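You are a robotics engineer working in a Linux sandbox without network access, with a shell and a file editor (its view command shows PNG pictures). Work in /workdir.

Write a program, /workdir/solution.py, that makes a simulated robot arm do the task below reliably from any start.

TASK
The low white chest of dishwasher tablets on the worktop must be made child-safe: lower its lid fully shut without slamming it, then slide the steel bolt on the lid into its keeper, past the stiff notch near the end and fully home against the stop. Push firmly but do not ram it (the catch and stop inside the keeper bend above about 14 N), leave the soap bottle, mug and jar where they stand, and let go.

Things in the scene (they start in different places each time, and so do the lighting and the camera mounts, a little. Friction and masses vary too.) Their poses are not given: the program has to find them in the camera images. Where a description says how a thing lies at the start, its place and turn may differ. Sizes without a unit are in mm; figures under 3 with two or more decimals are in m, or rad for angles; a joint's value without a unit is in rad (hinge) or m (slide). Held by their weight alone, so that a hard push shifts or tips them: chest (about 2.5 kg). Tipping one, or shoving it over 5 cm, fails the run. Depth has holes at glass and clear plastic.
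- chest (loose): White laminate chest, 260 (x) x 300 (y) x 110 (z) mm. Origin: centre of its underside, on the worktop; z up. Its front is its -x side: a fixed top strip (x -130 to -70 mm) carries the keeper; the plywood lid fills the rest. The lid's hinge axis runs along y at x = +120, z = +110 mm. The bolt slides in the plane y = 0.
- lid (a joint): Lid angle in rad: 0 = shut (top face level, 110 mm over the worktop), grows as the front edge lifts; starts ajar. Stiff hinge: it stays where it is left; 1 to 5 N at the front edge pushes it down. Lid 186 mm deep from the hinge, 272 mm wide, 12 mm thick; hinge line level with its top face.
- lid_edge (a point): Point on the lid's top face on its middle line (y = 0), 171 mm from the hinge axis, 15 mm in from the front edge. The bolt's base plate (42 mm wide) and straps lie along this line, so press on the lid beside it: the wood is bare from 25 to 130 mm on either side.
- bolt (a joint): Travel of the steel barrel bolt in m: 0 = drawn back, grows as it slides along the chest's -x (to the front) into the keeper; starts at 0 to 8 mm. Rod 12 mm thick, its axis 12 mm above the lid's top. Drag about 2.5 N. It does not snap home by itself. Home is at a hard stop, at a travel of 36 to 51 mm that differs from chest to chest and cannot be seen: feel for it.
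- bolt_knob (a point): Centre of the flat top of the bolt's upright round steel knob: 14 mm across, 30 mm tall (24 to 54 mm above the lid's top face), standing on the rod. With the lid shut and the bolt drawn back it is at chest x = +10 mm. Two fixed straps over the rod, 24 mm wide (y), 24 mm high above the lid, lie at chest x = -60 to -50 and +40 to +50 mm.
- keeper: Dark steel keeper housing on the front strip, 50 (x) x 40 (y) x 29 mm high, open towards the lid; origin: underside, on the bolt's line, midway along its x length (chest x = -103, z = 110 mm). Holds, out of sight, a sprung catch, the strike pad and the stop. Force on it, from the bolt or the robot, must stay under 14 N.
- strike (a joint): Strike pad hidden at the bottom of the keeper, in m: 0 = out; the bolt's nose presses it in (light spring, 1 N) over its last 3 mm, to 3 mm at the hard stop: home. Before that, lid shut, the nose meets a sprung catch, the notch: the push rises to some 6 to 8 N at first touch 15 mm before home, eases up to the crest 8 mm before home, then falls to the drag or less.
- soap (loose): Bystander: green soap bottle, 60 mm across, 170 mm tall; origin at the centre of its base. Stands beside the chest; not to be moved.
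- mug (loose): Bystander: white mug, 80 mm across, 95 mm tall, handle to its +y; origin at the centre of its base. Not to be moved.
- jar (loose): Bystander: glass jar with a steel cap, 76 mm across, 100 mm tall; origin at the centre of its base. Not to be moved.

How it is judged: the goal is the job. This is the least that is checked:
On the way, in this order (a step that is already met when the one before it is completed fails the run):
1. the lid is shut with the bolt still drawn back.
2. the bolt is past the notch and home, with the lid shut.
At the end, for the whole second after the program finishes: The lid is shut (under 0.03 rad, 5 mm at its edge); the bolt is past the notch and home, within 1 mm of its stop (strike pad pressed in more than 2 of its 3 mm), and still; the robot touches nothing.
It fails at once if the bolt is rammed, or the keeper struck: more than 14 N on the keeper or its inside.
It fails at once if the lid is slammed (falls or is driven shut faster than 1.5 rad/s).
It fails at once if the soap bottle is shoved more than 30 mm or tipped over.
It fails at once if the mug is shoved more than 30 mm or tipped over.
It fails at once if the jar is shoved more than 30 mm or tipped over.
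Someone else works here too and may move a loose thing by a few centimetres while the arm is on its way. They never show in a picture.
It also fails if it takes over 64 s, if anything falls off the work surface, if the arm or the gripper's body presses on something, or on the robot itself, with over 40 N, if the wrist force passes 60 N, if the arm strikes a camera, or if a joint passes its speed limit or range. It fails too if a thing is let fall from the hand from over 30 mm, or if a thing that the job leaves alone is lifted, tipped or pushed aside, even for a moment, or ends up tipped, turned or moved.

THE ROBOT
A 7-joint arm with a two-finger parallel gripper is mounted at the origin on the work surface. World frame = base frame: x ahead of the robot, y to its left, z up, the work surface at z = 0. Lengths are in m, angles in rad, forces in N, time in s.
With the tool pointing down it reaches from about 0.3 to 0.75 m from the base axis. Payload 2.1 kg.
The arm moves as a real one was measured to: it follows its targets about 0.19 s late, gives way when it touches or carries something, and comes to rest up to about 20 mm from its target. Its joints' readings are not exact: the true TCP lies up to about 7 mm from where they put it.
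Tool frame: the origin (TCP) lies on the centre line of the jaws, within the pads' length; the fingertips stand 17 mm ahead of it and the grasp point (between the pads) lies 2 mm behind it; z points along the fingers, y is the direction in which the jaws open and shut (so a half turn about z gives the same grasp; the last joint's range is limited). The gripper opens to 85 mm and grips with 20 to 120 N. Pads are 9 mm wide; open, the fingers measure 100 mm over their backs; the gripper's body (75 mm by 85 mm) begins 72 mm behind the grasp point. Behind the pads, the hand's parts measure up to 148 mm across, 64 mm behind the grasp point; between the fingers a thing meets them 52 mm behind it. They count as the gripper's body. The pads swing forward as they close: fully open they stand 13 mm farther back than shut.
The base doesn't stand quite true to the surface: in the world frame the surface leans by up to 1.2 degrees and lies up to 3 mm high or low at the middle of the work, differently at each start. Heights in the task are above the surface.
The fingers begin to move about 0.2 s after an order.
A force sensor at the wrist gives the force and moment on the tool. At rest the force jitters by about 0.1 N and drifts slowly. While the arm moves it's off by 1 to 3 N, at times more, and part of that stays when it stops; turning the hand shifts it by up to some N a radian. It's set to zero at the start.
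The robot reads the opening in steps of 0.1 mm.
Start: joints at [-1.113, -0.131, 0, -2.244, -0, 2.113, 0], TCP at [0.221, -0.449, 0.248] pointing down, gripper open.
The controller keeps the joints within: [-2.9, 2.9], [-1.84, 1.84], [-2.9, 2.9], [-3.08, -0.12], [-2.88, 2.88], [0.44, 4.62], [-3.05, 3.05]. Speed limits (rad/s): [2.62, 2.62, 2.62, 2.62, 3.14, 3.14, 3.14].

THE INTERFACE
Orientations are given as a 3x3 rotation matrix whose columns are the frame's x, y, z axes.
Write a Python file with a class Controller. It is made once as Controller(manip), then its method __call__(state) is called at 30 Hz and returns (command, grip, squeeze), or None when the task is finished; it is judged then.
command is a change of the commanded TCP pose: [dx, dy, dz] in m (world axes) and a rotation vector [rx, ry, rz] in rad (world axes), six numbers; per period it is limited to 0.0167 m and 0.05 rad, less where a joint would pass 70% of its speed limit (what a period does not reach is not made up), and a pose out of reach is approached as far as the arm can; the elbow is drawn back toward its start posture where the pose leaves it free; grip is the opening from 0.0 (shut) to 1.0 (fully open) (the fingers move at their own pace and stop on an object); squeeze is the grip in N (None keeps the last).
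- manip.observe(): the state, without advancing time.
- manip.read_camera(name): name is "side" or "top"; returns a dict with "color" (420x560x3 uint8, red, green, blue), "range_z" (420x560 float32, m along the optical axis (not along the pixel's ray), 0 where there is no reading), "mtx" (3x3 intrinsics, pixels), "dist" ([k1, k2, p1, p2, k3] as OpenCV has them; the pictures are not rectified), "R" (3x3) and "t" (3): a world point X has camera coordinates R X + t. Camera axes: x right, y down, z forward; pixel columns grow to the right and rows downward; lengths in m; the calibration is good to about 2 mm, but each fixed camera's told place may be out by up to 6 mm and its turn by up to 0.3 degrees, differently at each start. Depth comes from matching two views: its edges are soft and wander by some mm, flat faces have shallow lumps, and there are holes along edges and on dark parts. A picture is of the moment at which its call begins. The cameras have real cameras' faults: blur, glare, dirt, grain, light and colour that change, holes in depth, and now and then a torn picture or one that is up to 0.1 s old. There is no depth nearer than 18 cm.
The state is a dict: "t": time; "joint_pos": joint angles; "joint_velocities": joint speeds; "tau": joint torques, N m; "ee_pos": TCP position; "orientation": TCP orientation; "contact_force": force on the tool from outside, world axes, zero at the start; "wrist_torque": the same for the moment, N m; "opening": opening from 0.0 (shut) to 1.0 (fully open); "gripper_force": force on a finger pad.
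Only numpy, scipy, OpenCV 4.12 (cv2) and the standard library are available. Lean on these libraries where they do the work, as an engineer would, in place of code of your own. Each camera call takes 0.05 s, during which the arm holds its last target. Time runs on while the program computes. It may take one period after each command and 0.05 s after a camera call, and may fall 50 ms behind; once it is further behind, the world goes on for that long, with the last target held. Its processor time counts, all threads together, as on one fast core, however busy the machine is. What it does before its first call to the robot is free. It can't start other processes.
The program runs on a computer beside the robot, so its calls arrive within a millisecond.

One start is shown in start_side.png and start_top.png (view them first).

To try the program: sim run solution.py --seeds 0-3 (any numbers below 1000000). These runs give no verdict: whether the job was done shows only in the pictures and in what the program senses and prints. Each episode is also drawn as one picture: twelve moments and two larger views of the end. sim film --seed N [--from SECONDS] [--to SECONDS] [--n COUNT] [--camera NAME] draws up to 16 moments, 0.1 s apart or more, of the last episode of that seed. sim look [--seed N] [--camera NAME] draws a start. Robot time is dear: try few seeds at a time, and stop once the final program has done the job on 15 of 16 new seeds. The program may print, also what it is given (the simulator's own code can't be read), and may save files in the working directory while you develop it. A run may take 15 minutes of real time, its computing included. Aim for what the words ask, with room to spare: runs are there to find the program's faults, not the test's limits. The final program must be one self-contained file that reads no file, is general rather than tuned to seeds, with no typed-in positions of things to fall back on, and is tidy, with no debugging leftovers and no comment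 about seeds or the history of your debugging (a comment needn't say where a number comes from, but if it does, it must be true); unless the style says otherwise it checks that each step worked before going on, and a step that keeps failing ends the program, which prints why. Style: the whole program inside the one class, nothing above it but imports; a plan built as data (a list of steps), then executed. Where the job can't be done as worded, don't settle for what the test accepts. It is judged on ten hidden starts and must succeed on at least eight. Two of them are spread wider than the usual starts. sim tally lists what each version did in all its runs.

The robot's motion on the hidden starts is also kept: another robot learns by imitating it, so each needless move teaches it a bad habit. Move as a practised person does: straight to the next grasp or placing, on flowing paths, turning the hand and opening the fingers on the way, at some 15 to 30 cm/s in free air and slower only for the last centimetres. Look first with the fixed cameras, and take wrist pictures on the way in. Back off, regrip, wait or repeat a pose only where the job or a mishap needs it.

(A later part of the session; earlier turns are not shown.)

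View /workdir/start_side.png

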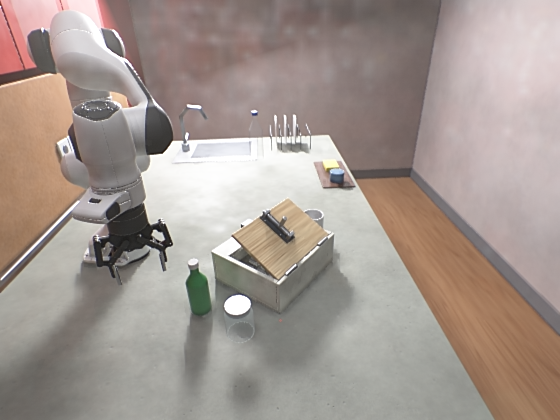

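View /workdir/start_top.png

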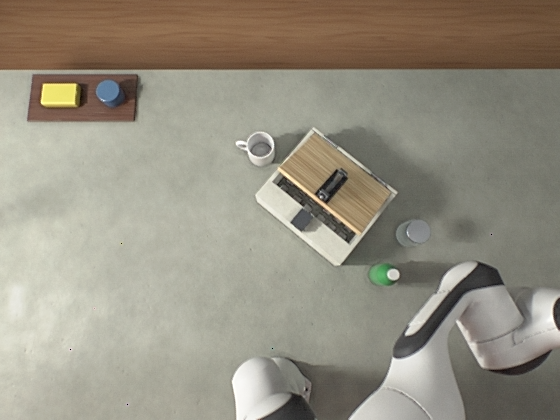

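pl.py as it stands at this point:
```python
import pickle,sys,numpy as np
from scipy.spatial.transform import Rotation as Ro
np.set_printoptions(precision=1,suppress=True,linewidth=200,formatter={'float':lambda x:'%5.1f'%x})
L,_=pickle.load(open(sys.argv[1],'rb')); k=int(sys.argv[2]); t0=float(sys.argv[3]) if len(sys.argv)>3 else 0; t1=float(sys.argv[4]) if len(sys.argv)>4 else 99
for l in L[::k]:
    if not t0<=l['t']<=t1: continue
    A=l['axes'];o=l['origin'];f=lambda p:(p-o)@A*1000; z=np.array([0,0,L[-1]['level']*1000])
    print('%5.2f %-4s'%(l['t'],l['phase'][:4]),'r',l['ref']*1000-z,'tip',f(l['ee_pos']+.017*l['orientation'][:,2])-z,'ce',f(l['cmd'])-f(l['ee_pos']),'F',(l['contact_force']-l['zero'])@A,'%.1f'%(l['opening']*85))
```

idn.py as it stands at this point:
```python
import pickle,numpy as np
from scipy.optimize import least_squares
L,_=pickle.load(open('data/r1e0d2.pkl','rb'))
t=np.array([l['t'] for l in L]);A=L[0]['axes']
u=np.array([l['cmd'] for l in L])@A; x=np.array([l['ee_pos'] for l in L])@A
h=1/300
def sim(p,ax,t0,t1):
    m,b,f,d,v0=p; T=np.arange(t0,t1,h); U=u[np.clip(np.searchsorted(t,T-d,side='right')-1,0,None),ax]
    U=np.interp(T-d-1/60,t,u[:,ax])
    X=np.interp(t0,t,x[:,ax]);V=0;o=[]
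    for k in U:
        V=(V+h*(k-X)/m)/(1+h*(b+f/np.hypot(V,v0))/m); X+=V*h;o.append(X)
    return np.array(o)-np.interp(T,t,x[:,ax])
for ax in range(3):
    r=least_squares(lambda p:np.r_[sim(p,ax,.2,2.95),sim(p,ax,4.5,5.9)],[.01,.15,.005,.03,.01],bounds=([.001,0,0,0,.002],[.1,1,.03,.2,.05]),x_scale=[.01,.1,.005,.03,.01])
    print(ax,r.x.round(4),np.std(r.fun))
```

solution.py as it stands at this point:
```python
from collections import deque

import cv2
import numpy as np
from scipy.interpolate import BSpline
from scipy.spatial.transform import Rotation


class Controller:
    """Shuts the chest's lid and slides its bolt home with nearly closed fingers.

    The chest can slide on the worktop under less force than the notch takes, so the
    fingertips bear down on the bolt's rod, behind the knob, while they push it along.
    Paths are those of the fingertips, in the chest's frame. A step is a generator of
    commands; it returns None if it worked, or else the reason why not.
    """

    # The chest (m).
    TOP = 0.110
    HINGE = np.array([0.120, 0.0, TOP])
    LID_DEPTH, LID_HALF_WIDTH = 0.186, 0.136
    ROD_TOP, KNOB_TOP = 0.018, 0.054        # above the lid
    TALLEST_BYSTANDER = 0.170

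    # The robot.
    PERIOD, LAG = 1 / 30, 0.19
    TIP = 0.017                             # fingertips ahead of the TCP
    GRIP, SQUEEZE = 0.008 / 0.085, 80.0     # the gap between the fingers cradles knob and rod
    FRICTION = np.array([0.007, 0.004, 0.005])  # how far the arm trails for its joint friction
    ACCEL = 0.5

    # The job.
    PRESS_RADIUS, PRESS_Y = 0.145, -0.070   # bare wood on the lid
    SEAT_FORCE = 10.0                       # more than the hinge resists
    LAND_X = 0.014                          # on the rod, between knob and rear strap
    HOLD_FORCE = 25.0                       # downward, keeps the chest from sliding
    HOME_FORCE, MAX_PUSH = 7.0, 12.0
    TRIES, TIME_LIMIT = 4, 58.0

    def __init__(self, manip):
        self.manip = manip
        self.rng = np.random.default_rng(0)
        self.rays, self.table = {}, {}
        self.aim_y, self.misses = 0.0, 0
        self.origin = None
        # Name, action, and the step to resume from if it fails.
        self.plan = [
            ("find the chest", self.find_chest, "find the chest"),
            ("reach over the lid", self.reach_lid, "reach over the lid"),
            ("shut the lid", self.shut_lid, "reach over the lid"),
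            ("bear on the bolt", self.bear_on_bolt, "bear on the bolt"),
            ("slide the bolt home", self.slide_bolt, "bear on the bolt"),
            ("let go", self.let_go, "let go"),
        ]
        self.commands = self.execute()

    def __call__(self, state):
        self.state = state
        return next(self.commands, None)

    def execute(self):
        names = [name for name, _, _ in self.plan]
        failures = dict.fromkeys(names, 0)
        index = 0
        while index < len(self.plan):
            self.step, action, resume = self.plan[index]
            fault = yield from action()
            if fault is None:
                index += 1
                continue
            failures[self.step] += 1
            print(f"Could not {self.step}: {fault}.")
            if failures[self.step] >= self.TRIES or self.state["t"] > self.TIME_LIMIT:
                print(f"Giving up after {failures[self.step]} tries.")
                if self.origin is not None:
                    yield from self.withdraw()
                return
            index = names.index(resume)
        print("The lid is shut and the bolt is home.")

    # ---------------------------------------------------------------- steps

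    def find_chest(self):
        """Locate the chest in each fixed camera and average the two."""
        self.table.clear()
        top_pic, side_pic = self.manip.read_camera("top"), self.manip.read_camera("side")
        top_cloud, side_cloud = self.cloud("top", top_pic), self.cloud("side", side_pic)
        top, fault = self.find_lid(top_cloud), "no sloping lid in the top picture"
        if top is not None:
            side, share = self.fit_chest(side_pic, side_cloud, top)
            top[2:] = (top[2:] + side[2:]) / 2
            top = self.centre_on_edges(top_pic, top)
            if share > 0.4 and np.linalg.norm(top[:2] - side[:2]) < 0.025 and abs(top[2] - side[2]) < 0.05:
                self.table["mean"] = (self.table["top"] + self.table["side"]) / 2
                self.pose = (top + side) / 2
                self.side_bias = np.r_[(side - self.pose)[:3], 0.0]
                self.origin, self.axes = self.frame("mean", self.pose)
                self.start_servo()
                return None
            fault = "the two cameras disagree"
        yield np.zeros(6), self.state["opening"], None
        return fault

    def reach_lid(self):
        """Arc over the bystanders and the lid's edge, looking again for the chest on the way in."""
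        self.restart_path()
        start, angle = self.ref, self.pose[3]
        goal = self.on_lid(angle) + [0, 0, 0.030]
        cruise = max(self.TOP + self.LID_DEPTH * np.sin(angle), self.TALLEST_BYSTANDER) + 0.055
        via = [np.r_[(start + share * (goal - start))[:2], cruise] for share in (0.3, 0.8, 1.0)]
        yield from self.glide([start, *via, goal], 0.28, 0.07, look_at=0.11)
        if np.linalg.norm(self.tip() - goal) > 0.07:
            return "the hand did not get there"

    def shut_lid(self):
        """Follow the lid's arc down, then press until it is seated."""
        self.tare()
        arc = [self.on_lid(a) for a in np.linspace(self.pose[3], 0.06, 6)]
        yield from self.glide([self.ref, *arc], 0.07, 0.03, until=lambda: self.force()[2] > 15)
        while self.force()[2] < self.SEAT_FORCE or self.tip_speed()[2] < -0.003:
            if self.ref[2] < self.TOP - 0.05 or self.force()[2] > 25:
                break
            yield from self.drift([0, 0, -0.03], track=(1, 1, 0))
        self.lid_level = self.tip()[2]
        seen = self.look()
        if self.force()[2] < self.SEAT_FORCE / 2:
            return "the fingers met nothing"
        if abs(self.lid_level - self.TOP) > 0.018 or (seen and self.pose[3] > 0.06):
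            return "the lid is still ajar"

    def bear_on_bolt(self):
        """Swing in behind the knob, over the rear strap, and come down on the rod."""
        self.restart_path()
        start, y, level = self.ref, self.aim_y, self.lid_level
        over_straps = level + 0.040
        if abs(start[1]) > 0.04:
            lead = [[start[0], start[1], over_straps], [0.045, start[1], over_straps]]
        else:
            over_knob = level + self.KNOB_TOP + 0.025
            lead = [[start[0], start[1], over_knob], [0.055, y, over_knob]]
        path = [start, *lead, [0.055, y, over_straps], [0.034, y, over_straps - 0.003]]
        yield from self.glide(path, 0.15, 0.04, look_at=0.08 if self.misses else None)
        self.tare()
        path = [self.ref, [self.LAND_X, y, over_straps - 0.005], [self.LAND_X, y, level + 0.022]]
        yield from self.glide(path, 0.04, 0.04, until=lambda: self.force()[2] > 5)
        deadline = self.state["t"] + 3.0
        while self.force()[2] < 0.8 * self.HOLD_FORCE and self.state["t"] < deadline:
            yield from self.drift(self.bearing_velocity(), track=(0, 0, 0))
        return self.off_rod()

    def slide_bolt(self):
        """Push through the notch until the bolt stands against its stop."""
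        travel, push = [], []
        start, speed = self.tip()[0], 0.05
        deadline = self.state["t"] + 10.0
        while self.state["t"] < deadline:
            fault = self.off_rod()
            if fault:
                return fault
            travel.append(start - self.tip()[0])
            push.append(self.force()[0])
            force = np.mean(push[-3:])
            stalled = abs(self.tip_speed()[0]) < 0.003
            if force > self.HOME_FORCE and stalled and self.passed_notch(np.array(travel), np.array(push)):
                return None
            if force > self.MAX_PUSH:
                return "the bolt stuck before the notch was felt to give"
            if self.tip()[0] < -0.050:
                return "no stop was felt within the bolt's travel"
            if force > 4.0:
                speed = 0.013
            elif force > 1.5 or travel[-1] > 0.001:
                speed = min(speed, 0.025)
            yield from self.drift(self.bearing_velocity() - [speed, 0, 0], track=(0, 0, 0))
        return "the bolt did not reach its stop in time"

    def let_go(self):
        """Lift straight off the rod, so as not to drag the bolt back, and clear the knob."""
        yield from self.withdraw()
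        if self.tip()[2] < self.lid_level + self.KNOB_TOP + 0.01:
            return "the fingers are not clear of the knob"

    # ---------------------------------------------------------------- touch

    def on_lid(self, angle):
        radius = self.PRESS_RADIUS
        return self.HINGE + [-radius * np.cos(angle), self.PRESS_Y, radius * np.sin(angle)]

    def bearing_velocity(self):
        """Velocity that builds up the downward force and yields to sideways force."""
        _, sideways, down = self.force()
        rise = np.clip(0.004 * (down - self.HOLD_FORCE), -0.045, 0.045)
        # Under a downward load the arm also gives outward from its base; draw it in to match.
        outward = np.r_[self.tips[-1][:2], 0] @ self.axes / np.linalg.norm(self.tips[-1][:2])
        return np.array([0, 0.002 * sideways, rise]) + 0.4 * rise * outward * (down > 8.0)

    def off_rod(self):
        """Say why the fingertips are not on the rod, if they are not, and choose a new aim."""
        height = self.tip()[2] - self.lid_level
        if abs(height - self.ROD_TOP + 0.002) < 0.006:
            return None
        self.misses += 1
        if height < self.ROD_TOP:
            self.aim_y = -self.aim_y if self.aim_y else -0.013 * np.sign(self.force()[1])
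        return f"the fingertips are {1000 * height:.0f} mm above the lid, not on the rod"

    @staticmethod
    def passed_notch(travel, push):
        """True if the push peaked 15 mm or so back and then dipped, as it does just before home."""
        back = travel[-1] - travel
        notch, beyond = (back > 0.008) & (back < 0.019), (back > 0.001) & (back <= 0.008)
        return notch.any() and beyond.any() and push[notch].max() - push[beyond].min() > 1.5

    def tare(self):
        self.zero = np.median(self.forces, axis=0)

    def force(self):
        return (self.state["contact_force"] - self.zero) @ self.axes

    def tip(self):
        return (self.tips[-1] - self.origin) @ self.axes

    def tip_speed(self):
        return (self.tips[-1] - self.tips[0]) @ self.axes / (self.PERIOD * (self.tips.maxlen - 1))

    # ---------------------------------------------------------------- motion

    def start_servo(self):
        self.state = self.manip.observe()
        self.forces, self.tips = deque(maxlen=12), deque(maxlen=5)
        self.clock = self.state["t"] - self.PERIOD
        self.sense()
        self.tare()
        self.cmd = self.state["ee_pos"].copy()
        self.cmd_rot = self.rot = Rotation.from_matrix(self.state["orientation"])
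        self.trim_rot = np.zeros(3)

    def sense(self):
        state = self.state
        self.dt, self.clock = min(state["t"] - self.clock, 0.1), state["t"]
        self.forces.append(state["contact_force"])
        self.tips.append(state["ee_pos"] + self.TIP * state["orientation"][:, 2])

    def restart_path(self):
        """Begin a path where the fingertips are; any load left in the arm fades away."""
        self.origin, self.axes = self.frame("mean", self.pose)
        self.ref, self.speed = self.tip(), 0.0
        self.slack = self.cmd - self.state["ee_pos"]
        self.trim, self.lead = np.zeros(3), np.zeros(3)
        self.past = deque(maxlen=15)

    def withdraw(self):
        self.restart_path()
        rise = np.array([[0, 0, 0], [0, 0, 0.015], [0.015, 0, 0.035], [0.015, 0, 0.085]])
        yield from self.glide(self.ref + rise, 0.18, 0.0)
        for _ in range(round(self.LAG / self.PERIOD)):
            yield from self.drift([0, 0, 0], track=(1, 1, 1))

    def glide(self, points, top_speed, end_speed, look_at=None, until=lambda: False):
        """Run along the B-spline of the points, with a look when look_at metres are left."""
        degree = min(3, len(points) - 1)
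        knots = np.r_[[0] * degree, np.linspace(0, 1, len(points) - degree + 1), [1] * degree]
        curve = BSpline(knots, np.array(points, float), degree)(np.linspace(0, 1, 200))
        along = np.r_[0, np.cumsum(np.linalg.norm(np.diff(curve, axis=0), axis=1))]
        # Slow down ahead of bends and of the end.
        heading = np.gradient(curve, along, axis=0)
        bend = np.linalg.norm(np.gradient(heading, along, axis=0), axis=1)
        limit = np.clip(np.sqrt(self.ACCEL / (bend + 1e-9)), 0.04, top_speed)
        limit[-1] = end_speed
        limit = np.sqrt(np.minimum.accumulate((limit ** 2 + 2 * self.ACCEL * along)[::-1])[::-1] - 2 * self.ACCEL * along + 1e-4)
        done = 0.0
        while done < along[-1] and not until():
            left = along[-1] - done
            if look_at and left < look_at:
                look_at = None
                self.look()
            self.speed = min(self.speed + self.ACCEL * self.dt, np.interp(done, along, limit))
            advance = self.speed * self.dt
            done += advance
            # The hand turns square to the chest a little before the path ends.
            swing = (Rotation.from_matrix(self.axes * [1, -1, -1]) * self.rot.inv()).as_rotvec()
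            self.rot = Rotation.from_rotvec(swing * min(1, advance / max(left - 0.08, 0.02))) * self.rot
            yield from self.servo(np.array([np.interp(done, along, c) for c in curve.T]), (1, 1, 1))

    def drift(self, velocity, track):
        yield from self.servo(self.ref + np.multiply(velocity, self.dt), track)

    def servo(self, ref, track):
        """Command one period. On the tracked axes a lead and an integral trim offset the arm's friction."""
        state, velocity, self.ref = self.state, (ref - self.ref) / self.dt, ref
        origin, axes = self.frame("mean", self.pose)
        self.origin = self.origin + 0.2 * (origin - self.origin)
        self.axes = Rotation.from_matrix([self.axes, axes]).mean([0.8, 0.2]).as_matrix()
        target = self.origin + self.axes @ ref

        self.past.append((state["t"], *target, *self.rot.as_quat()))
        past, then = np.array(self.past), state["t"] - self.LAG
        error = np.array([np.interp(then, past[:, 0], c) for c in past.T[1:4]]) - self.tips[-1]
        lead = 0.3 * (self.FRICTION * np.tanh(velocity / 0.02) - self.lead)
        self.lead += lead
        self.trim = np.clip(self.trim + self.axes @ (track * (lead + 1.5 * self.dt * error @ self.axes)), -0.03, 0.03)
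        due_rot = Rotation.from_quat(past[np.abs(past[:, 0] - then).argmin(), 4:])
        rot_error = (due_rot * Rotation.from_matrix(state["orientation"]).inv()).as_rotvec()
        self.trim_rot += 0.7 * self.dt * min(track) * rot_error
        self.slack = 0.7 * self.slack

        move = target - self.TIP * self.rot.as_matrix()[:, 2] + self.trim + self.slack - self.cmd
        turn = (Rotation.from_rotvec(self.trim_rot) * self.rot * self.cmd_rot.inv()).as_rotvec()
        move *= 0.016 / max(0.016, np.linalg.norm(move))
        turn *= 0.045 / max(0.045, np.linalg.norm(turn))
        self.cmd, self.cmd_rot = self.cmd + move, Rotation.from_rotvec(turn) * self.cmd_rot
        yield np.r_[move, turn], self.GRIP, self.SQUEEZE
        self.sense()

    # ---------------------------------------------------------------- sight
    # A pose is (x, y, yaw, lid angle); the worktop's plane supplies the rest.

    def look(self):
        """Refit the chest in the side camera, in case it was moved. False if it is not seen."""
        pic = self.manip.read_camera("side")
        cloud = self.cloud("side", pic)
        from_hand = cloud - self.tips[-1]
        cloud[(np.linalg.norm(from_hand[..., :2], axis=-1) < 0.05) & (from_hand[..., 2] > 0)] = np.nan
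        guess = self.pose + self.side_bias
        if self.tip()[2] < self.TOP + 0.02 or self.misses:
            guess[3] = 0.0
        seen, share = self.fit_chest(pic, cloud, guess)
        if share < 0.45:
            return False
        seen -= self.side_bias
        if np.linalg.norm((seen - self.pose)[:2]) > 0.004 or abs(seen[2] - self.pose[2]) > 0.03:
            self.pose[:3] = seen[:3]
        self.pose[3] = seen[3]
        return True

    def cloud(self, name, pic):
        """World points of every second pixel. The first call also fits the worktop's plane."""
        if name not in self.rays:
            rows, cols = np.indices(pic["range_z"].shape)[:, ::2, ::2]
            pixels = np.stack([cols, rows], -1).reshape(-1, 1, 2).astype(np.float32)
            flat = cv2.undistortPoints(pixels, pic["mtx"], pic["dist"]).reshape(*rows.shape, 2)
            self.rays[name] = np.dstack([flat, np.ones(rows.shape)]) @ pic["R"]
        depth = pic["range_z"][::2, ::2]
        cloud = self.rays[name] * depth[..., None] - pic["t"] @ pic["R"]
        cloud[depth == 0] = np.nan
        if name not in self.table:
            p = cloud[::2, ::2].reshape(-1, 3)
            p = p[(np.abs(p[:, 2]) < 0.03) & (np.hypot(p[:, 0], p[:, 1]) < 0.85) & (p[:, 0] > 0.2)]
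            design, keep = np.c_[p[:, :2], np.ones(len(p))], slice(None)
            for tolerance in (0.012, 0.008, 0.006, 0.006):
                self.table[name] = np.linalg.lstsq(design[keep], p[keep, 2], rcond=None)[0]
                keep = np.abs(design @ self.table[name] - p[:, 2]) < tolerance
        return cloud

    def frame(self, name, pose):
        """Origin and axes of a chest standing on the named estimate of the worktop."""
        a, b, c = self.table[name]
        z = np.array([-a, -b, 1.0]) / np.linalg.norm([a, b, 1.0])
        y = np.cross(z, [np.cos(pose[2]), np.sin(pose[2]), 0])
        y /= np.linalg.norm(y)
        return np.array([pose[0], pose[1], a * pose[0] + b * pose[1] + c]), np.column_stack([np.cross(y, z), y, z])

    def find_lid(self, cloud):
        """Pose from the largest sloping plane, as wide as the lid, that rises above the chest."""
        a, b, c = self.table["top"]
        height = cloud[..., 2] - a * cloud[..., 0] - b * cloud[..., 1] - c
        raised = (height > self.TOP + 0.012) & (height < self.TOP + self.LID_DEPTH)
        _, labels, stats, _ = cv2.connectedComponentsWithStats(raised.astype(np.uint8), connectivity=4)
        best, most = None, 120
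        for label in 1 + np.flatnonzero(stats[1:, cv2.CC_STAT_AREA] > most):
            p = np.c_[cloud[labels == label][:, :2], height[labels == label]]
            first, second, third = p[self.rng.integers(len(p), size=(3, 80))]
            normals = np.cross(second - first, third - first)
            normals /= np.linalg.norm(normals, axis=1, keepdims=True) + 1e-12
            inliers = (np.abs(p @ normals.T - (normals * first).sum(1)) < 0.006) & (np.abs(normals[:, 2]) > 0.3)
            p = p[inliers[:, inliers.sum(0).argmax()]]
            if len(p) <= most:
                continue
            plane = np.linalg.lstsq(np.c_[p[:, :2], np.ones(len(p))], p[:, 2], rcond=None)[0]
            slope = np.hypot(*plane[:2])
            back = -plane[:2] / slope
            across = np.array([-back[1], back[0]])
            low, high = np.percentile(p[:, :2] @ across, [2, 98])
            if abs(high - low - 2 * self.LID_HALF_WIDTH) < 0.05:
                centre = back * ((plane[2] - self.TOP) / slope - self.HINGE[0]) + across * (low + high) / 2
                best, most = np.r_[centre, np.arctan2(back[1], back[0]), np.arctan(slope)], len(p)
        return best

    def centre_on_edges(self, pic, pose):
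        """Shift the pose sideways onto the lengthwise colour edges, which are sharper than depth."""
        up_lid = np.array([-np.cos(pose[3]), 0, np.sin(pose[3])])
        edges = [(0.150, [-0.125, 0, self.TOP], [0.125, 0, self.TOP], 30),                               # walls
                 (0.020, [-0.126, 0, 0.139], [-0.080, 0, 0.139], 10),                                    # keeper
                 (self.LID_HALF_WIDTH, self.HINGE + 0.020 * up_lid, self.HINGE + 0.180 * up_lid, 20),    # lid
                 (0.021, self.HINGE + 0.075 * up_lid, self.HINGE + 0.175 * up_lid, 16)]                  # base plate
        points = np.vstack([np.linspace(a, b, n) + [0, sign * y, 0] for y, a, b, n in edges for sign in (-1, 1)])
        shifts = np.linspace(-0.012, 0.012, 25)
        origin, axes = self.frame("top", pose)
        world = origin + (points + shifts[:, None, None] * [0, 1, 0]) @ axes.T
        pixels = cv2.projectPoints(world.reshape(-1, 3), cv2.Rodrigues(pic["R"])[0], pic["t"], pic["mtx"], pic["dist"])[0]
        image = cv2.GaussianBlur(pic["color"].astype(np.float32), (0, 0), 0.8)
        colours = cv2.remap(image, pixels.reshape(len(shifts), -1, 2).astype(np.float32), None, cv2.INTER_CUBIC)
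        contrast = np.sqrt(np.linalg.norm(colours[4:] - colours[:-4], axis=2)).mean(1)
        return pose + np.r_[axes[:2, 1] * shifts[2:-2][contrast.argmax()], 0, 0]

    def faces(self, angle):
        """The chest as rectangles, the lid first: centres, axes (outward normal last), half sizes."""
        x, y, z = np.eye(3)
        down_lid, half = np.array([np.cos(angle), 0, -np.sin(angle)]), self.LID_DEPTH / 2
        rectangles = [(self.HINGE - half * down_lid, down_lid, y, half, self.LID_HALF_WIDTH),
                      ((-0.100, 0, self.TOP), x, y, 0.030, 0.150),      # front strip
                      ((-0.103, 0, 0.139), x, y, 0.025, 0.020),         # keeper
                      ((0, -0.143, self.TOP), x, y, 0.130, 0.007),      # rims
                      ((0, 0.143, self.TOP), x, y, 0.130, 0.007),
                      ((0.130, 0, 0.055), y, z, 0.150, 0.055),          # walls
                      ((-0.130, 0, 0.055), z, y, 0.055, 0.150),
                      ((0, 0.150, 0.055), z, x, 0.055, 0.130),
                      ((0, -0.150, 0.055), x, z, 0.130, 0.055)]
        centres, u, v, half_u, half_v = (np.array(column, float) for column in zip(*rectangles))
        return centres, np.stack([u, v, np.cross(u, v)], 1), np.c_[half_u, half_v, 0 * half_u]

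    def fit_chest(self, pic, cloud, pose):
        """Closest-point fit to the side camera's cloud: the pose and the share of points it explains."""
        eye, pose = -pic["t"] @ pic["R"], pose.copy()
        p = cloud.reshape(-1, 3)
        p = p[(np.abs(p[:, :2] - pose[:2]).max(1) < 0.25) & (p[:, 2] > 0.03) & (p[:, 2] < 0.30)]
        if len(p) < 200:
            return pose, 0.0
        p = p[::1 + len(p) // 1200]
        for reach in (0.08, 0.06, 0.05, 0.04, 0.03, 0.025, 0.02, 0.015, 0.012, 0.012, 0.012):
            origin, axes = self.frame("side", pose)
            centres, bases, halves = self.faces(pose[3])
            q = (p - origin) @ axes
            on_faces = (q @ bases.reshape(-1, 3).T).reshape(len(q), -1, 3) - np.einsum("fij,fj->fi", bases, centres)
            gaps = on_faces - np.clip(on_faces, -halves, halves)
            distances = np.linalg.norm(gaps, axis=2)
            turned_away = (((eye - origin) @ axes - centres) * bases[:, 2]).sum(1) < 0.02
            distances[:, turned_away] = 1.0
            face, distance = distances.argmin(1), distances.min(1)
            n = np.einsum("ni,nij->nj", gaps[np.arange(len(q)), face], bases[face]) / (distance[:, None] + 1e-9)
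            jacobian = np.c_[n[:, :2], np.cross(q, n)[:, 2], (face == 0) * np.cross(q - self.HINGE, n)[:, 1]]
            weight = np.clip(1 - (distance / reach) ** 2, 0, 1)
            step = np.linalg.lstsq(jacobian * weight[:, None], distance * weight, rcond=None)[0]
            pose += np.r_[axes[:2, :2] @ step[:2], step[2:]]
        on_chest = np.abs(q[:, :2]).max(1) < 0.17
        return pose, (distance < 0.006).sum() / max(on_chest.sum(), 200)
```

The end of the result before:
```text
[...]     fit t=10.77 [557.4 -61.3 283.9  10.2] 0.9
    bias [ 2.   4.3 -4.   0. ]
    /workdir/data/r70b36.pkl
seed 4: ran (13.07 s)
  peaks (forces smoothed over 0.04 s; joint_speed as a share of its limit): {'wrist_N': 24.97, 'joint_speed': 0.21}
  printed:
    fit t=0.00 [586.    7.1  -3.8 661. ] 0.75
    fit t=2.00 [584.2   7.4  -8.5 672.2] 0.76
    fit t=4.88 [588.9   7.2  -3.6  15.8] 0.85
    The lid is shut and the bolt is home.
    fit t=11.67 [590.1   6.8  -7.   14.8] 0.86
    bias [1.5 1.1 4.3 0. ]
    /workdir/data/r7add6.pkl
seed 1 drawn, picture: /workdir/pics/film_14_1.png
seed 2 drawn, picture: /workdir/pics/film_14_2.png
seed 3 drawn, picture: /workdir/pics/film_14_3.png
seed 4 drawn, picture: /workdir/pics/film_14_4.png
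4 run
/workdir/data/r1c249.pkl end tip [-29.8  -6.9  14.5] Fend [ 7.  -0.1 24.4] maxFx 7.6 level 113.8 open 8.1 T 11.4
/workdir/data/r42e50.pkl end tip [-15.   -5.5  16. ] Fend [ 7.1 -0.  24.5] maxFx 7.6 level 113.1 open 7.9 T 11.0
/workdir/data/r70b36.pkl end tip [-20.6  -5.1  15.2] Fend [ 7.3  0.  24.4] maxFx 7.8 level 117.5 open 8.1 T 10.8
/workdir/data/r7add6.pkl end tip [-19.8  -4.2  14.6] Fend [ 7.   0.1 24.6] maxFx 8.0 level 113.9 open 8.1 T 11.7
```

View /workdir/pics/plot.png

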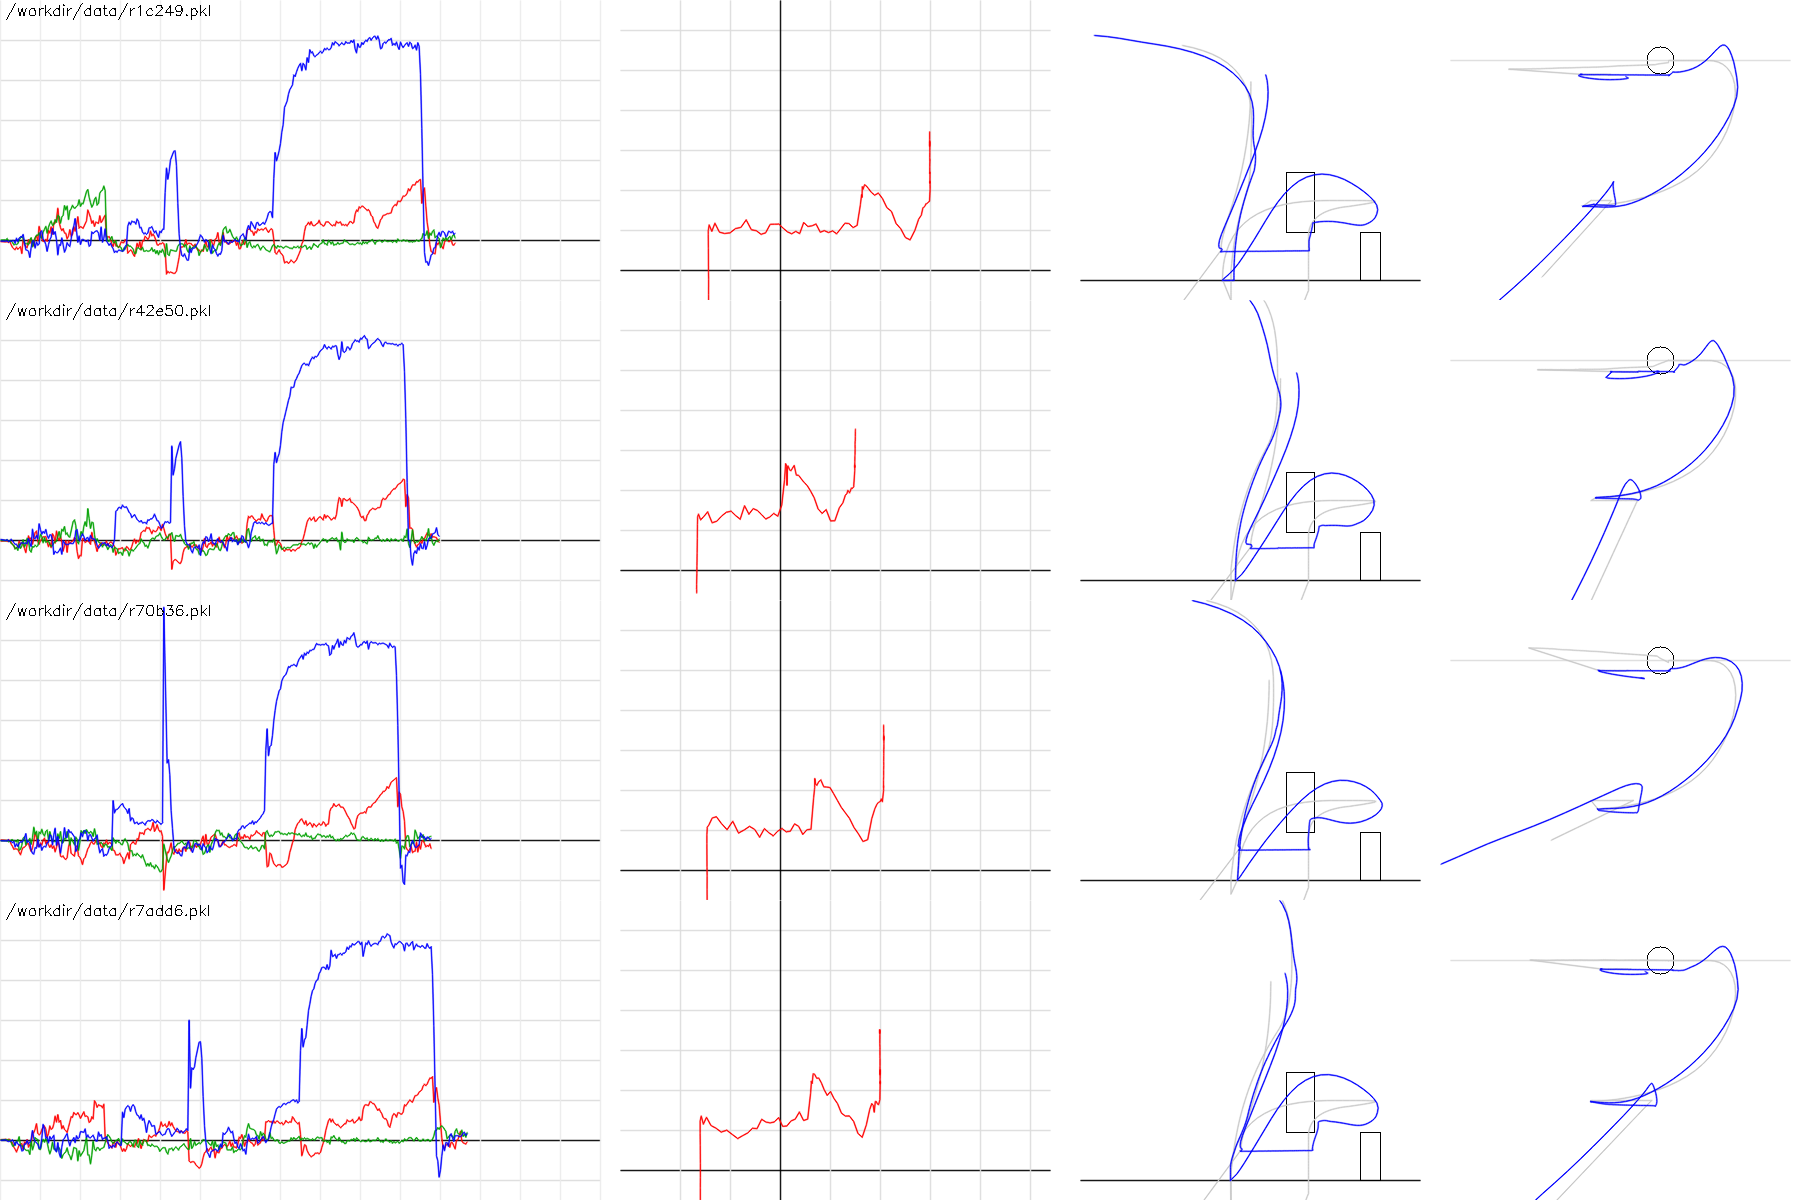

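```bash
cd /workdir; cat > tq.py <<'E'
import pickle,sys,numpy as np
np.set_printoptions(precision=1,suppress=True,linewidth=200)
for f in sys.argv[1:]:
    L,_=pickle.load(open(f,'rb')); A=L[-1]['axes']
    ph=np.array([l['phase'][:4] for l in L]); F=np.array([l['contact_force']@A for l in L]); M=np.array([l['wrist_torque']@A for l in L])
    P=np.array([(l['ee_pos']+.017*l['orientation'][:,2]-l['origin'])@l['axes'] for l in L])*1000
    b=np.flatnonzero(ph=='bear')[20:45]; i=np.flatnonzero(ph=='slid')[-40:]
    dF=F[i].mean(0)-F[b].mean(0); dM=(M[i].mean(0)-M[b].mean(0))*1000
    z=np.mean([A.T@L[k]['orientation'][:,2] for k in i],0)
    h=-(dM[1]+0*dF[2])/dF[0]
    print(f[-11:],'dF',dF,'dM',dM,'z',z*1000,'tip',P[i].mean(0)-[0,0,L[-1]['level']*1000],'dy(h=17,h=170)',np.array([(dM[0]-h*dF[1])/dF[2]-h*z[1] for h in(0,170)]))
E
python3 tq.py data/r*.pkl; python3 pl.py data/r42e50.pkl 2 4.2 7.6;  python3 pl.py data/r70b36.pkl 1 3.6 4.4
```

```text
/r1c249.pkl dF [ 4.5 -0.3 24.4] dM [   -8.  -1012.1    78.6] z [  60.5  -13.9 -998.1] tip [-26.9  -7.   14.5] dy(h=17,h=170) [-0.3  4.4]
/r1e0d2.pkl dF [ 4.3 -0.6 23.8] dM [-239.6 -843.3  144. ] z [  55.5  -27.8 -998.1] tip [-19.2  -4.6  14.4] dy(h=17,h=170) [-10.1  -1.4]
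/r42e50.pkl dF [ 4.5 -0.  24.7] dM [   19.  -1078.6    78.6] z [  63.1   -5.8 -998. ] tip [-11.1  -5.7  16. ] dy(h=17,h=170) [0.8 2.1]
/r70b36.pkl dF [ 4.6 -0.2 24.8] dM [ 249.2 -858.2  272.9] z [  49.2  -39.1 -998. ] tip [-17.7  -5.1  15.2] dy(h=17,h=170) [10. 18.]
/r7add6.pkl dF [ 4.3 -0.6 24. ] dM [-127.2 -998.2   59.2] z [  58.6  -14.8 -998.2] tip [-17.2  -4.4  14.6] dy(h=17,h=170) [-5.3  1.4]
 4.22 shut r [-24.7 -70.0  -6.4] tip [-22.5 -68.6   1.3] ce [ -3.9  -4.1 -13.2] F [  0.8   0.7   2.2] 7.9
 4.28 shut r [-24.7 -70.0  -8.4] tip [-22.4 -68.7  -0.1] ce [ -4.2  -4.1 -13.8] F [ -3.6   1.0  11.8] 7.9
 4.35 shut r [-24.7 -70.0 -10.4] tip [-22.4 -68.6   0.0] ce [ -4.4  -4.4 -15.9] F [ -2.4  -0.1   9.0] 7.9
 4.47 bear r [-22.2 -68.7   5.4] tip [-22.5 -68.7  -0.1] ce [ -1.5  -2.0   0.0] F [ -2.8   0.5  11.9] 7.9
 4.53 bear r [-21.4 -68.7  10.9] tip [-22.4 -68.6  -0.0] ce [  2.0  -1.0  10.9] F [ -2.5   0.3  10.3] 7.9
 4.60 bear r [-19.3 -68.6  18.4] tip [-22.3 -68.5   0.4] ce [  6.9  -0.4  20.7] F [ -1.0  -0.4   1.8] 7.9
 4.67 bear r [-15.0 -68.3  25.8] tip [-21.8 -68.5   0.8] ce [ 12.2   0.6  29.4] F [ -0.7  -0.5  -0.5] 7.9
 4.73 bear r [ -9.3 -67.6  31.4] tip [-19.3 -68.3   3.2] ce [ 16.2   1.9  34.1] F [ -0.4  -0.7  -0.6] 7.9
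 4.80 bear r [ -2.0 -66.3  35.5] tip [-15.5 -68.1   8.4] ce [ 19.8   3.8  34.4] F [ -0.8  -0.4  -1.5] 7.9
 4.87 bear r [  6.9 -64.0  38.3] tip [-10.4 -67.6  16.0] ce [ 23.5   6.4  30.7] F [ -0.6  -0.8  -0.9] 7.9
 4.93 bear r [ 16.2 -60.6  39.6] tip [ -4.5 -66.6  25.1] ce [ 26.7   9.3  23.1] F [ -0.9  -1.2  -0.9] 7.9
 5.00 bear r [ 25.0 -55.8  40.0] tip [  1.6 -65.1  34.8] ce [ 29.2  12.7  12.7] F [ -1.0  -1.6  -1.9] 7.9
 5.07 bear r [ 32.8 -49.5  40.0] tip [  8.0 -62.7  43.6] ce [ 30.6  16.7   2.2] F [ -0.8  -1.2  -0.2] 7.9
 5.13 bear r [ 39.1 -41.7  40.0] tip [ 14.9 -59.0  50.0] ce [ 30.3  20.8  -5.9] F [ -0.7  -1.9   0.5] 7.9
 5.20 bear r [ 43.8 -32.9  39.9] tip [ 22.0 -54.2  53.3] ce [ 28.3  24.7 -11.0] F [ -0.4  -1.2  -0.1] 7.9
 5.27 bear r [ 46.8 -23.4  39.7] tip [ 29.0 -48.1  53.4] ce [ 24.7  28.3 -13.1] F [ -0.2  -1.1   0.8] 7.9
 5.33 bear r [ 47.5 -14.1  39.4] tip [ 35.6 -40.8  51.2] ce [ 17.0  30.2 -12.9] F [ -0.4  -1.1  -0.4] 7.9
 5.40 bear r [ 45.9  -7.2  38.9] tip [ 41.3 -32.3  47.4] ce [  4.6  28.7 -11.0] F [ -0.8  -0.4  -0.0] 7.9
 5.47 bear r [ 42.6  -2.8  38.3] tip [ 45.5 -22.7  42.8] ce [ -5.9  23.6  -7.8] F [  0.4  -1.2  -0.1] 7.9
 5.53 bear r [ 38.2  -0.5  37.6] tip [ 46.8 -13.1  37.7] ce [-13.3  16.1  -3.7] F [ -0.3  -0.7  -0.1] 7.9
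 5.60 bear r [ 34.0   0.0  37.0] tip [ 44.5  -4.4  32.9] ce [-15.9   6.5   1.0] F [ -0.9   0.4  -0.7] 7.9
 5.67 bear r [ 31.3   0.0  36.7] tip [ 41.5   2.7  29.9] ce [-15.9  -2.4   4.9] F [  0.6   0.5  -1.3] 7.9
 5.73 bear r [ 28.6   0.0  36.2] tip [ 38.7   7.7  28.6] ce [-16.1  -8.7   6.5] F [  0.4   0.7   0.1] 7.9
 5.80 bear r [ 25.9   0.0  35.5] tip [ 36.6   9.9  27.7] ce [-17.0 -12.2   7.3] F [  0.3   1.0  -0.2] 7.9
 5.87 bear r [ 23.3   0.0  34.6] tip [ 34.7   9.2  27.3] ce [-18.1 -12.7   7.3] F [  0.3  -0.1  -0.1] 7.9
 5.93 bear r [ 20.8   0.0  33.4] tip [ 32.7   6.7  27.2] ce [-19.1 -11.0   6.5] F [  0.2  -0.5  -0.5] 7.9
 6.00 bear r [ 18.5   0.0  31.9] tip [ 30.3   3.6  27.4] ce [-19.4  -8.4   5.1] F [  0.3  -0.2  -0.2] 7.9
 6.07 bear r [ 16.6   0.0  30.0] tip [ 27.4   0.8  27.5] ce [-18.7  -5.8   3.3] F [ -0.2  -0.2   0.5] 7.9
 6.13 bear r [ 15.2   0.0  27.6] tip [ 23.9  -1.4  27.5] ce [-16.7  -3.6   1.2] F [  0.2  -0.3  -0.1] 7.9
 6.20 bear r [ 14.3   0.0  25.0] tip [ 21.5  -2.2  27.6] ce [-14.4  -2.5  -1.2] F [  3.0   1.5  -0.9] 7.9
 6.27 bear r [ 14.0   0.0  22.3] tip [ 20.2  -2.0  27.4] ce [-11.9  -2.6  -3.6] F [  3.0  -0.1   0.9] 7.9
 6.33 bear r [ 14.0   0.0  20.5] tip [ 19.4  -2.0  27.1] ce [-10.3  -2.5  -4.2] F [  2.7   0.4   2.2] 7.9
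 6.40 bear r [ 14.0   0.1  17.5] tip [ 19.3  -2.0  27.0] ce [-10.2  -2.4  -7.1] F [  2.4   0.1   2.2] 7.9
 6.47 bear r [ 14.0   0.1  14.5] tip [ 19.3  -2.2  26.5] ce [-10.1  -2.1  -9.7] F [  2.7   0.5   2.2] 7.9
 6.53 bear r [ 14.0   0.1  11.5] tip [ 19.1  -2.6  25.5] ce [-10.0  -1.8 -11.7] F [  3.3   0.1   2.2] 7.9
 6.60 bear r [ 14.0   0.1   8.5] tip [ 18.8  -3.2  24.1] ce [ -9.6  -1.2 -13.3] F [  2.6  -0.6   2.0] 7.9
 6.67 bear r [ 14.0   0.0   5.5] tip [ 18.3  -3.8  22.4] ce [ -9.1  -0.7 -14.5] F [  2.4  -0.6   2.0] 7.9
 6.73 bear r [ 14.0  -0.0   2.5] tip [ 17.7  -4.6  20.5] ce [ -8.4   0.1 -15.6] F [  3.1  -0.2   2.0] 7.9
 6.80 bear r [ 14.0  -0.0  -0.5] tip [ 16.9  -5.4  18.3] ce [ -7.7   0.9 -16.5] F [  3.1  -0.2   2.1] 7.9
 6.87 bear r [ 12.8  -0.4  -3.5] tip [ 16.8  -5.7  17.2] ce [ -8.7   0.8 -18.3] F [ -0.6  -0.5  11.0] 7.9
 6.93 bear r [ 11.7  -0.9  -6.5] tip [ 16.8  -5.6  17.2] ce [ -9.9   0.2 -21.4] F [ -0.1  -1.2  10.4] 7.9
 7.00 bear r [ 10.5  -1.2  -9.5] tip [ 16.8  -5.6  17.1] ce [-11.0  -0.2 -24.2] F [ -0.4  -0.8  11.9] 7.9
 7.07 bear r [  9.4  -1.7 -12.3] tip [ 16.8  -5.7  16.9] ce [-12.1  -0.6 -26.9] F [ -1.1  -1.0  14.7] 7.9
 7.13 bear r [  8.5  -2.1 -14.8] tip [ 16.8  -5.6  16.8] ce [-13.0  -1.0 -29.2] F [ -1.1  -1.0  16.1] 7.9
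 7.20 bear r [  7.6  -2.4 -16.9] tip [ 16.8  -5.7  16.7] ce [-13.8  -1.2 -31.2] F [ -1.2  -0.9  17.5] 7.9
 7.27 bear r [  7.0  -2.7 -18.6] tip [ 16.8  -5.7  16.5] ce [-14.4  -1.5 -32.8] F [ -1.3  -0.8  19.2] 7.9
 7.33 bear r [  6.4  -2.9 -20.2] tip [ 16.8  -5.7  16.5] ce [-14.9  -1.7 -34.3] F [ -1.2  -0.6  19.2] 7.9
 7.40 slid r [  4.2  -3.1 -21.5] tip [ 16.8  -5.7  16.5] ce [-17.1  -2.0 -35.6] F [ -1.1  -0.5  20.2] 7.9
 7.47 slid r [  0.4  -3.3 -22.6] tip [ 16.8  -5.7  16.4] ce [-20.8  -2.1 -36.7] F [ -0.9  -0.4  20.9] 7.9
 7.53 slid r [ -3.2  -3.5 -23.5] tip [ 16.7  -5.7  16.4] ce [-24.4  -2.3 -37.5] F [ -0.1  -0.5  21.9] 7.9
 7.60 slid r [ -6.9  -3.6 -24.3] tip [ 16.7  -5.7  16.4] ce [-27.9  -2.4 -38.3] F [  0.9  -0.5  22.2] 7.9
 3.62 shut r [-23.4 -70.0  12.2] tip [-18.4 -75.2  29.8] ce [ -7.9   6.1 -23.9] F [  1.3  -2.7   1.9] 7.9
 3.65 shut r [-23.7 -70.0   9.8] tip [-18.8 -75.2  27.9] ce [ -7.7   6.3 -24.6] F [  1.4  -3.2   2.3] 7.9
 3.68 shut r [-24.0 -70.0   7.5] tip [-19.1 -75.2  26.0] ce [ -7.6   6.5 -25.2] F [  1.5  -2.9   2.5] 7.9
 3.72 shut r [-24.3 -70.0   5.2] tip [-19.5 -75.1  23.9] ce [ -7.5   6.7 -25.8] F [  1.4  -3.2   2.5] 7.9
 3.75 shut r [-24.6 -70.0   2.8] tip [-19.8 -75.1  21.7] ce [ -7.4   6.9 -26.2] F [  1.2  -2.8   2.4] 7.9
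 3.78 shut r [-24.7 -70.0   1.2] tip [-20.1 -75.1  19.5] ce [ -7.1   7.2 -25.9] F [  1.6  -3.3   2.6] 7.9
 3.82 shut r [-24.7 -70.0   0.2] tip [-20.3 -75.0  17.2] ce [ -6.2   7.4 -24.5] F [  2.3  -3.2   2.6] 7.9
 3.85 shut r [-24.7 -70.0  -0.8] tip [-20.6 -75.0  14.7] ce [ -5.5   7.6 -23.1] F [  1.1  -3.5   2.3] 7.9
 3.88 shut r [-24.7 -70.0  -1.8] tip [-20.8 -75.0  12.3] ce [ -5.0   7.8 -21.7] F [  1.4  -3.1   2.2] 7.9
 3.92 shut r [-24.7 -70.0  -2.8] tip [-20.9 -74.9   9.8] ce [ -4.8   8.0 -20.2] F [  2.0  -3.2   2.5] 7.9
 3.95 shut r [-24.7 -70.0  -3.8] tip [-21.0 -74.9   7.5] ce [ -4.7   8.2 -18.9] F [  1.4  -3.5   2.3] 7.9
 3.98 shut r [-24.7 -70.0  -4.8] tip [-21.1 -74.8   5.3] ce [ -4.6   8.3 -17.7] F [  1.1  -3.9   2.2] 7.9
 4.02 shut r [-24.7 -70.0  -5.8] tip [-21.3 -74.6   3.3] ce [ -4.6   8.3 -16.6] F [  1.2  -3.9   2.0] 7.9
 4.05 shut r [-24.7 -70.0  -6.8] tip [-21.4 -74.3   1.4] ce [ -4.6   8.3 -15.8] F [  0.5  -3.5   2.2] 7.9
 4.08 bear r [-21.4 -74.2   0.6] tip [-21.4 -74.2   0.0] ce [ -3.0   5.7  -8.5] F [ -6.2  -0.5  29.2] 7.9
 4.17 bear r [-21.2 -74.2   5.4] tip [-21.5 -74.1   0.2] ce [ -1.5   3.9   0.4] F [ -1.5  -2.3   9.7] 7.9
 4.20 bear r [-20.9 -74.2   7.9] tip [-21.5 -74.1   0.2] ce [  0.1   2.7   5.9] F [ -1.5  -2.8  10.1] 7.9
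 4.23 bear r [-20.4 -74.2  10.9] tip [-21.5 -74.2   0.3] ce [  2.1   1.9  10.9] F [ -1.0  -2.3   8.2] 7.9
 4.27 bear r [-19.6 -74.1  14.4] tip [-21.4 -74.2   0.4] ce [  4.4   1.4  15.7] F [ -0.3  -1.9   3.7] 7.9
 4.30 bear r [-18.3 -74.1  18.4] tip [-21.3 -74.3   0.6] ce [  6.9   1.3  20.6] F [ -1.5  -1.3   1.5] 7.9
 4.33 bear r [-16.4 -73.9  22.4] tip [-21.2 -74.4   0.7] ce [  9.7   1.4  25.4] F [ -1.7  -0.8  -0.7] 7.9
 4.37 bear r [-14.1 -73.7  25.8] tip [-20.8 -74.4   1.0] ce [ 12.3   1.7  29.3] F [ -1.2  -0.8  -1.4] 7.9
 4.40 bear r [-11.4 -73.4  28.8] tip [-20.2 -74.3   1.8] ce [ 14.8   2.1  32.1] F [ -1.1  -0.6  -1.5] 7.9
```

```bash
cd /workdir; cat > idn.py <<'E'
import pickle,numpy as np,glob
from scipy.optimize import least_squares
S=[]
for f in glob.glob('data/r*.pkl'):
    L,_=pickle.load(open(f,'rb'))
    t=np.array([l['t'] for l in L]);o=L[0]['origin']; a=np.arctan2(o[1],o[0]); A=np.array([[np.cos(a),-np.sin(a),0],[np.sin(a),np.cos(a),0],[0,0,1]])
    u=np.array([l['cmd'] for l in L])@A; x=np.array([l['ee_pos'] for l in L])@A
    ph=np.array([l['phase'][:4] for l in L]); b=t[ph=='bear'][0]; s=t[ph=='shut'][0]
    S+=[(t,u,x,b+.25,b+1.7),(t,u,x,s-1,s+.4)]
h=1/150
def sim(p,ax,t,u,x,t0,t1):
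    m,b,f,d,c=p; T=np.arange(t0,t1,h)
    U=np.interp(T-d-1/60,t,u[:,ax])+c
    X=np.interp(t0,t,x[:,ax]);V=np.interp(t0,t,np.gradient(x[:,ax],t));o=[]
    for k in U:
        V=(V+h*(k-X)/m)/(1+h*(b+f/np.hypot(V,.005))/m); X+=V*h;o.append(X)
    return np.array(o)-np.interp(T,t,x[:,ax])
for ax in range(3):
  for nm,SS in(('hop',S[::2]),('fly',S[1::2])):
    r=least_squares(lambda p:np.concatenate([sim(p,ax,*s) for s in SS]),[.02,.15,.005,.03,0],bounds=([.001,0,0,-.02,-.01],[.1,1,.03,.2,.01]),x_scale=[.01,.1,.005,.03,.01])
    print(ax,nm,r.x.round(4),np.std(r.fun).round(4))
E
python3 idn.py
```

```text
0 hop [ 0.0325  0.2943  0.     -0.02    0.0041] 0.0014
0 fly [ 0.0236  0.2216  0.0183 -0.02    0.01  ] 0.0011
1 hop [ 0.0118  0.1063  0.0005  0.0774 -0.    ] 0.001
1 fly [0.01   0.1063 0.     0.1047 0.0013] 0.0012
2 hop [ 0.0228  0.0904  0.0028  0.053  -0.0046] 0.0011
2 fly [ 0.0109  0.1072  0.0008  0.0844 -0.0002] 0.0009
```

```bash
cd /workdir; python3 - <<'E'
s=open('solution.py').read()
def rep(a,b):
    global s
    assert s.count(a)==1,a
    s=s.replace(a,b)
rep('''        lead = 0.3 * (self.FRICTION * np.tanh(velocity / 0.02) - self.lead)
        self.lead += lead
        self.trim = np.clip(self.trim + self.axes @ (track * (lead + 1.5 * self.dt * error @ self.axes)), -0.03, 0.03)
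''','''        acceleration = np.clip((velocity - self.velocity) / self.dt, -1.0, 1.0)
        lead = self.FRICTION * np.tanh(velocity / 0.02) + self.DAMPING * velocity + self.INERTIA * acceleration
        change = 0.5 * (lead - self.lead)
        self.velocity, self.lead = velocity, self.lead + change
        gain = self.KI / (1 + (np.linalg.norm(velocity) / self.VG) ** 2)
        self.trim = np.clip(self.trim + self.axes @ (track * (change + gain * self.dt * error @ self.axes)), -0.03, 0.03)
''')
rep("self.trim, self.lead = np.zeros(3), np.zeros(3)","self.trim, self.lead, self.velocity = np.zeros((3, 3))")
rep('''    FRICTION = np.array([0.007, 0.004, 0.005])  # how far the arm trails for its joint friction
''','''    # The command leads the path by what the arm would trail it, along x, y and z.
    FRICTION = np.array([0.005, 0.001, 0.003])      # m
    DAMPING = np.array([0.04, 0.0, 0.0])            # m per m/s
    INERTIA = np.array([0.0, 0.006, 0.012])         # m per m/s^2
    KI, VG = 1.5, 0.06
''')
open('solution.py','w').write(s)
E
cat > fake.py <<'E'
import numpy as np,cv2,solution
from scipy.spatial.transform import Rotation as Ro
def run(mz,**kw):
    class C(solution.Controller):
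        def look(s): return True
    for k,v in kw.items(): setattr(C,k,v)
    X=np.array([.525,-.07,.127]);V=np.zeros(3);cmd=X+[-.004,-.003,-.016];t=0;H=[cmd.copy()]*30
    st=lambda:dict(t=t,ee_pos=X.copy(),orientation=np.diag([1.,-1,-1]),contact_force=np.zeros(3))
    class M:
        def observe(s): return st()
    c=C(M());c.table['mean']=np.zeros(3);c.pose=np.array([.55,0,0,0]);c.origin,c.axes=c.frame('mean',c.pose);c.start_servo();c.cmd=cmd.copy();c.lid_level=.11
    g=c.bear_on_bolt();m=np.array([.03,.0115,mz[0]]);b=np.array([.27,.106,mz[1]]);f=np.array([.004,.0007,.003]);d=[1,13,10];h=1/150;P=[]
    while X[2]>.127+.016 or t<1:
        c.state=st(); cmd=cmd+next(g)[0][:3]
        for i in range(5):
            H.append(cmd.copy()); u=np.array([H[-d[a]-1][a] for a in range(3)])+[0,0,mz[2]]
            V=(V+h*(u-X)/m)/(1+h*(b+f/np.hypot(V,.005))/m);X=X+V*h;t+=h
            if X[2]<.127:X[2]=.127;V[:]=0
        P.append(X-[.55,0,.127])
    P=np.array(P)*1000; k=(P[:,1]>-25)&(P[:,0]>28); k2=P[(P[:,1]>-20)&(P[:,1]<-12)]
    return 'zmax %.1f zmin_strap %.1f ymax %.1f x@y-16 %.1f land %s T %.2f'%(P[:,2].max(),P[k,2].min(),P[:,1].max(),k2[:,0].min(),P[-1].round(1),t)
if __name__=='__main__':
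  A=np.array
  for kw in [dict(VG=9,INERTIA=A([0,0,0]),DAMPING=0,FRICTION=A([.007,.004,.005])),{},dict(INERTIA=A([0,0,0])),dict(INERTIA=A([0,.009,.018])),dict(VG=.03),dict(KI=.7),dict(ACCEL=.3),dict(DAMPING=A([.04,-.02,-.03]))]:
    print(kw)
    for mz in((.0228,.09,-.004),(.012,.1,0)): print('   ',run(mz,**kw))
E
python3 fake.py
```

```text
{'VG': 9, 'INERTIA': array([0, 0, 0]), 'DAMPING': 0, 'FRICTION': array([0.007, 0.004, 0.005])}
    zmax 50.8 zmin_strap 29.1 ymax 6.0 x@y-16 44.0 land [15.6 -1.5 15.7] T 2.33
    zmax 46.0 zmin_strap 32.5 ymax 6.0 x@y-16 44.0 land [15.8 -1.6 15.8] T 2.27
{}
    zmax 40.5 zmin_strap 33.5 ymax 1.8 x@y-16 42.5 land [14.6  0.  15.8] T 2.43
    zmax 39.1 zmin_strap 36.4 ymax 1.8 x@y-16 42.5 land [14.6  0.  15.6] T 2.47
{'INERTIA': array([0, 0, 0])}
    zmax 45.6 zmin_strap 32.7 ymax 4.6 x@y-16 42.6 land [15.  -0.6 14.8] T 2.30
    zmax 43.7 zmin_strap 36.2 ymax 4.6 x@y-16 42.5 land [15.  -0.6 15.4] T 2.30
{'INERTIA': array([0.   , 0.009, 0.018])}
    zmax 37.9 zmin_strap 33.8 ymax 1.1 x@y-16 42.5 land [14.4  0.4 15.5] T 2.53
    zmax 37.8 zmin_strap 36.2 ymax 1.1 x@y-16 42.5 land [14.4  0.4 15.8] T 2.53
{'VG': 0.03}
    zmax 39.9 zmin_strap 32.9 ymax 1.4 x@y-16 42.2 land [14.9  0.1 15.9] T 2.40
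    zmax 38.9 zmin_strap 36.3 ymax 1.4 x@y-16 42.2 land [14.7  0.1 15.6] T 2.47
{'KI': 0.7}
    zmax 40.0 zmin_strap 32.9 ymax 1.5 x@y-16 42.3 land [15.   0.1 15.8] T 2.40
    zmax 39.0 zmin_strap 36.3 ymax 1.5 x@y-16 42.3 land [14.9  0.1 15.7] T 2.47
{'ACCEL': 0.3}
    zmax 40.5 zmin_strap 34.1 ymax 1.3 x@y-16 44.6 land [14.7  0.1 15.9] T 2.73
    zmax 39.2 zmin_strap 36.4 ymax 1.3 x@y-16 44.6 land [14.6  0.1 15.6] T 2.77
{'DAMPING': array([ 0.04, -0.02, -0.03])}
    zmax 40.5 zmin_strap 33.9 ymax 2.5 x@y-16 42.4 land [14.6  0.4 15.1] T 2.47
    zmax 39.2 zmin_strap 36.8 ymax 2.5 x@y-16 42.4 land [14.5  0.4 14.5] T 2.50
```

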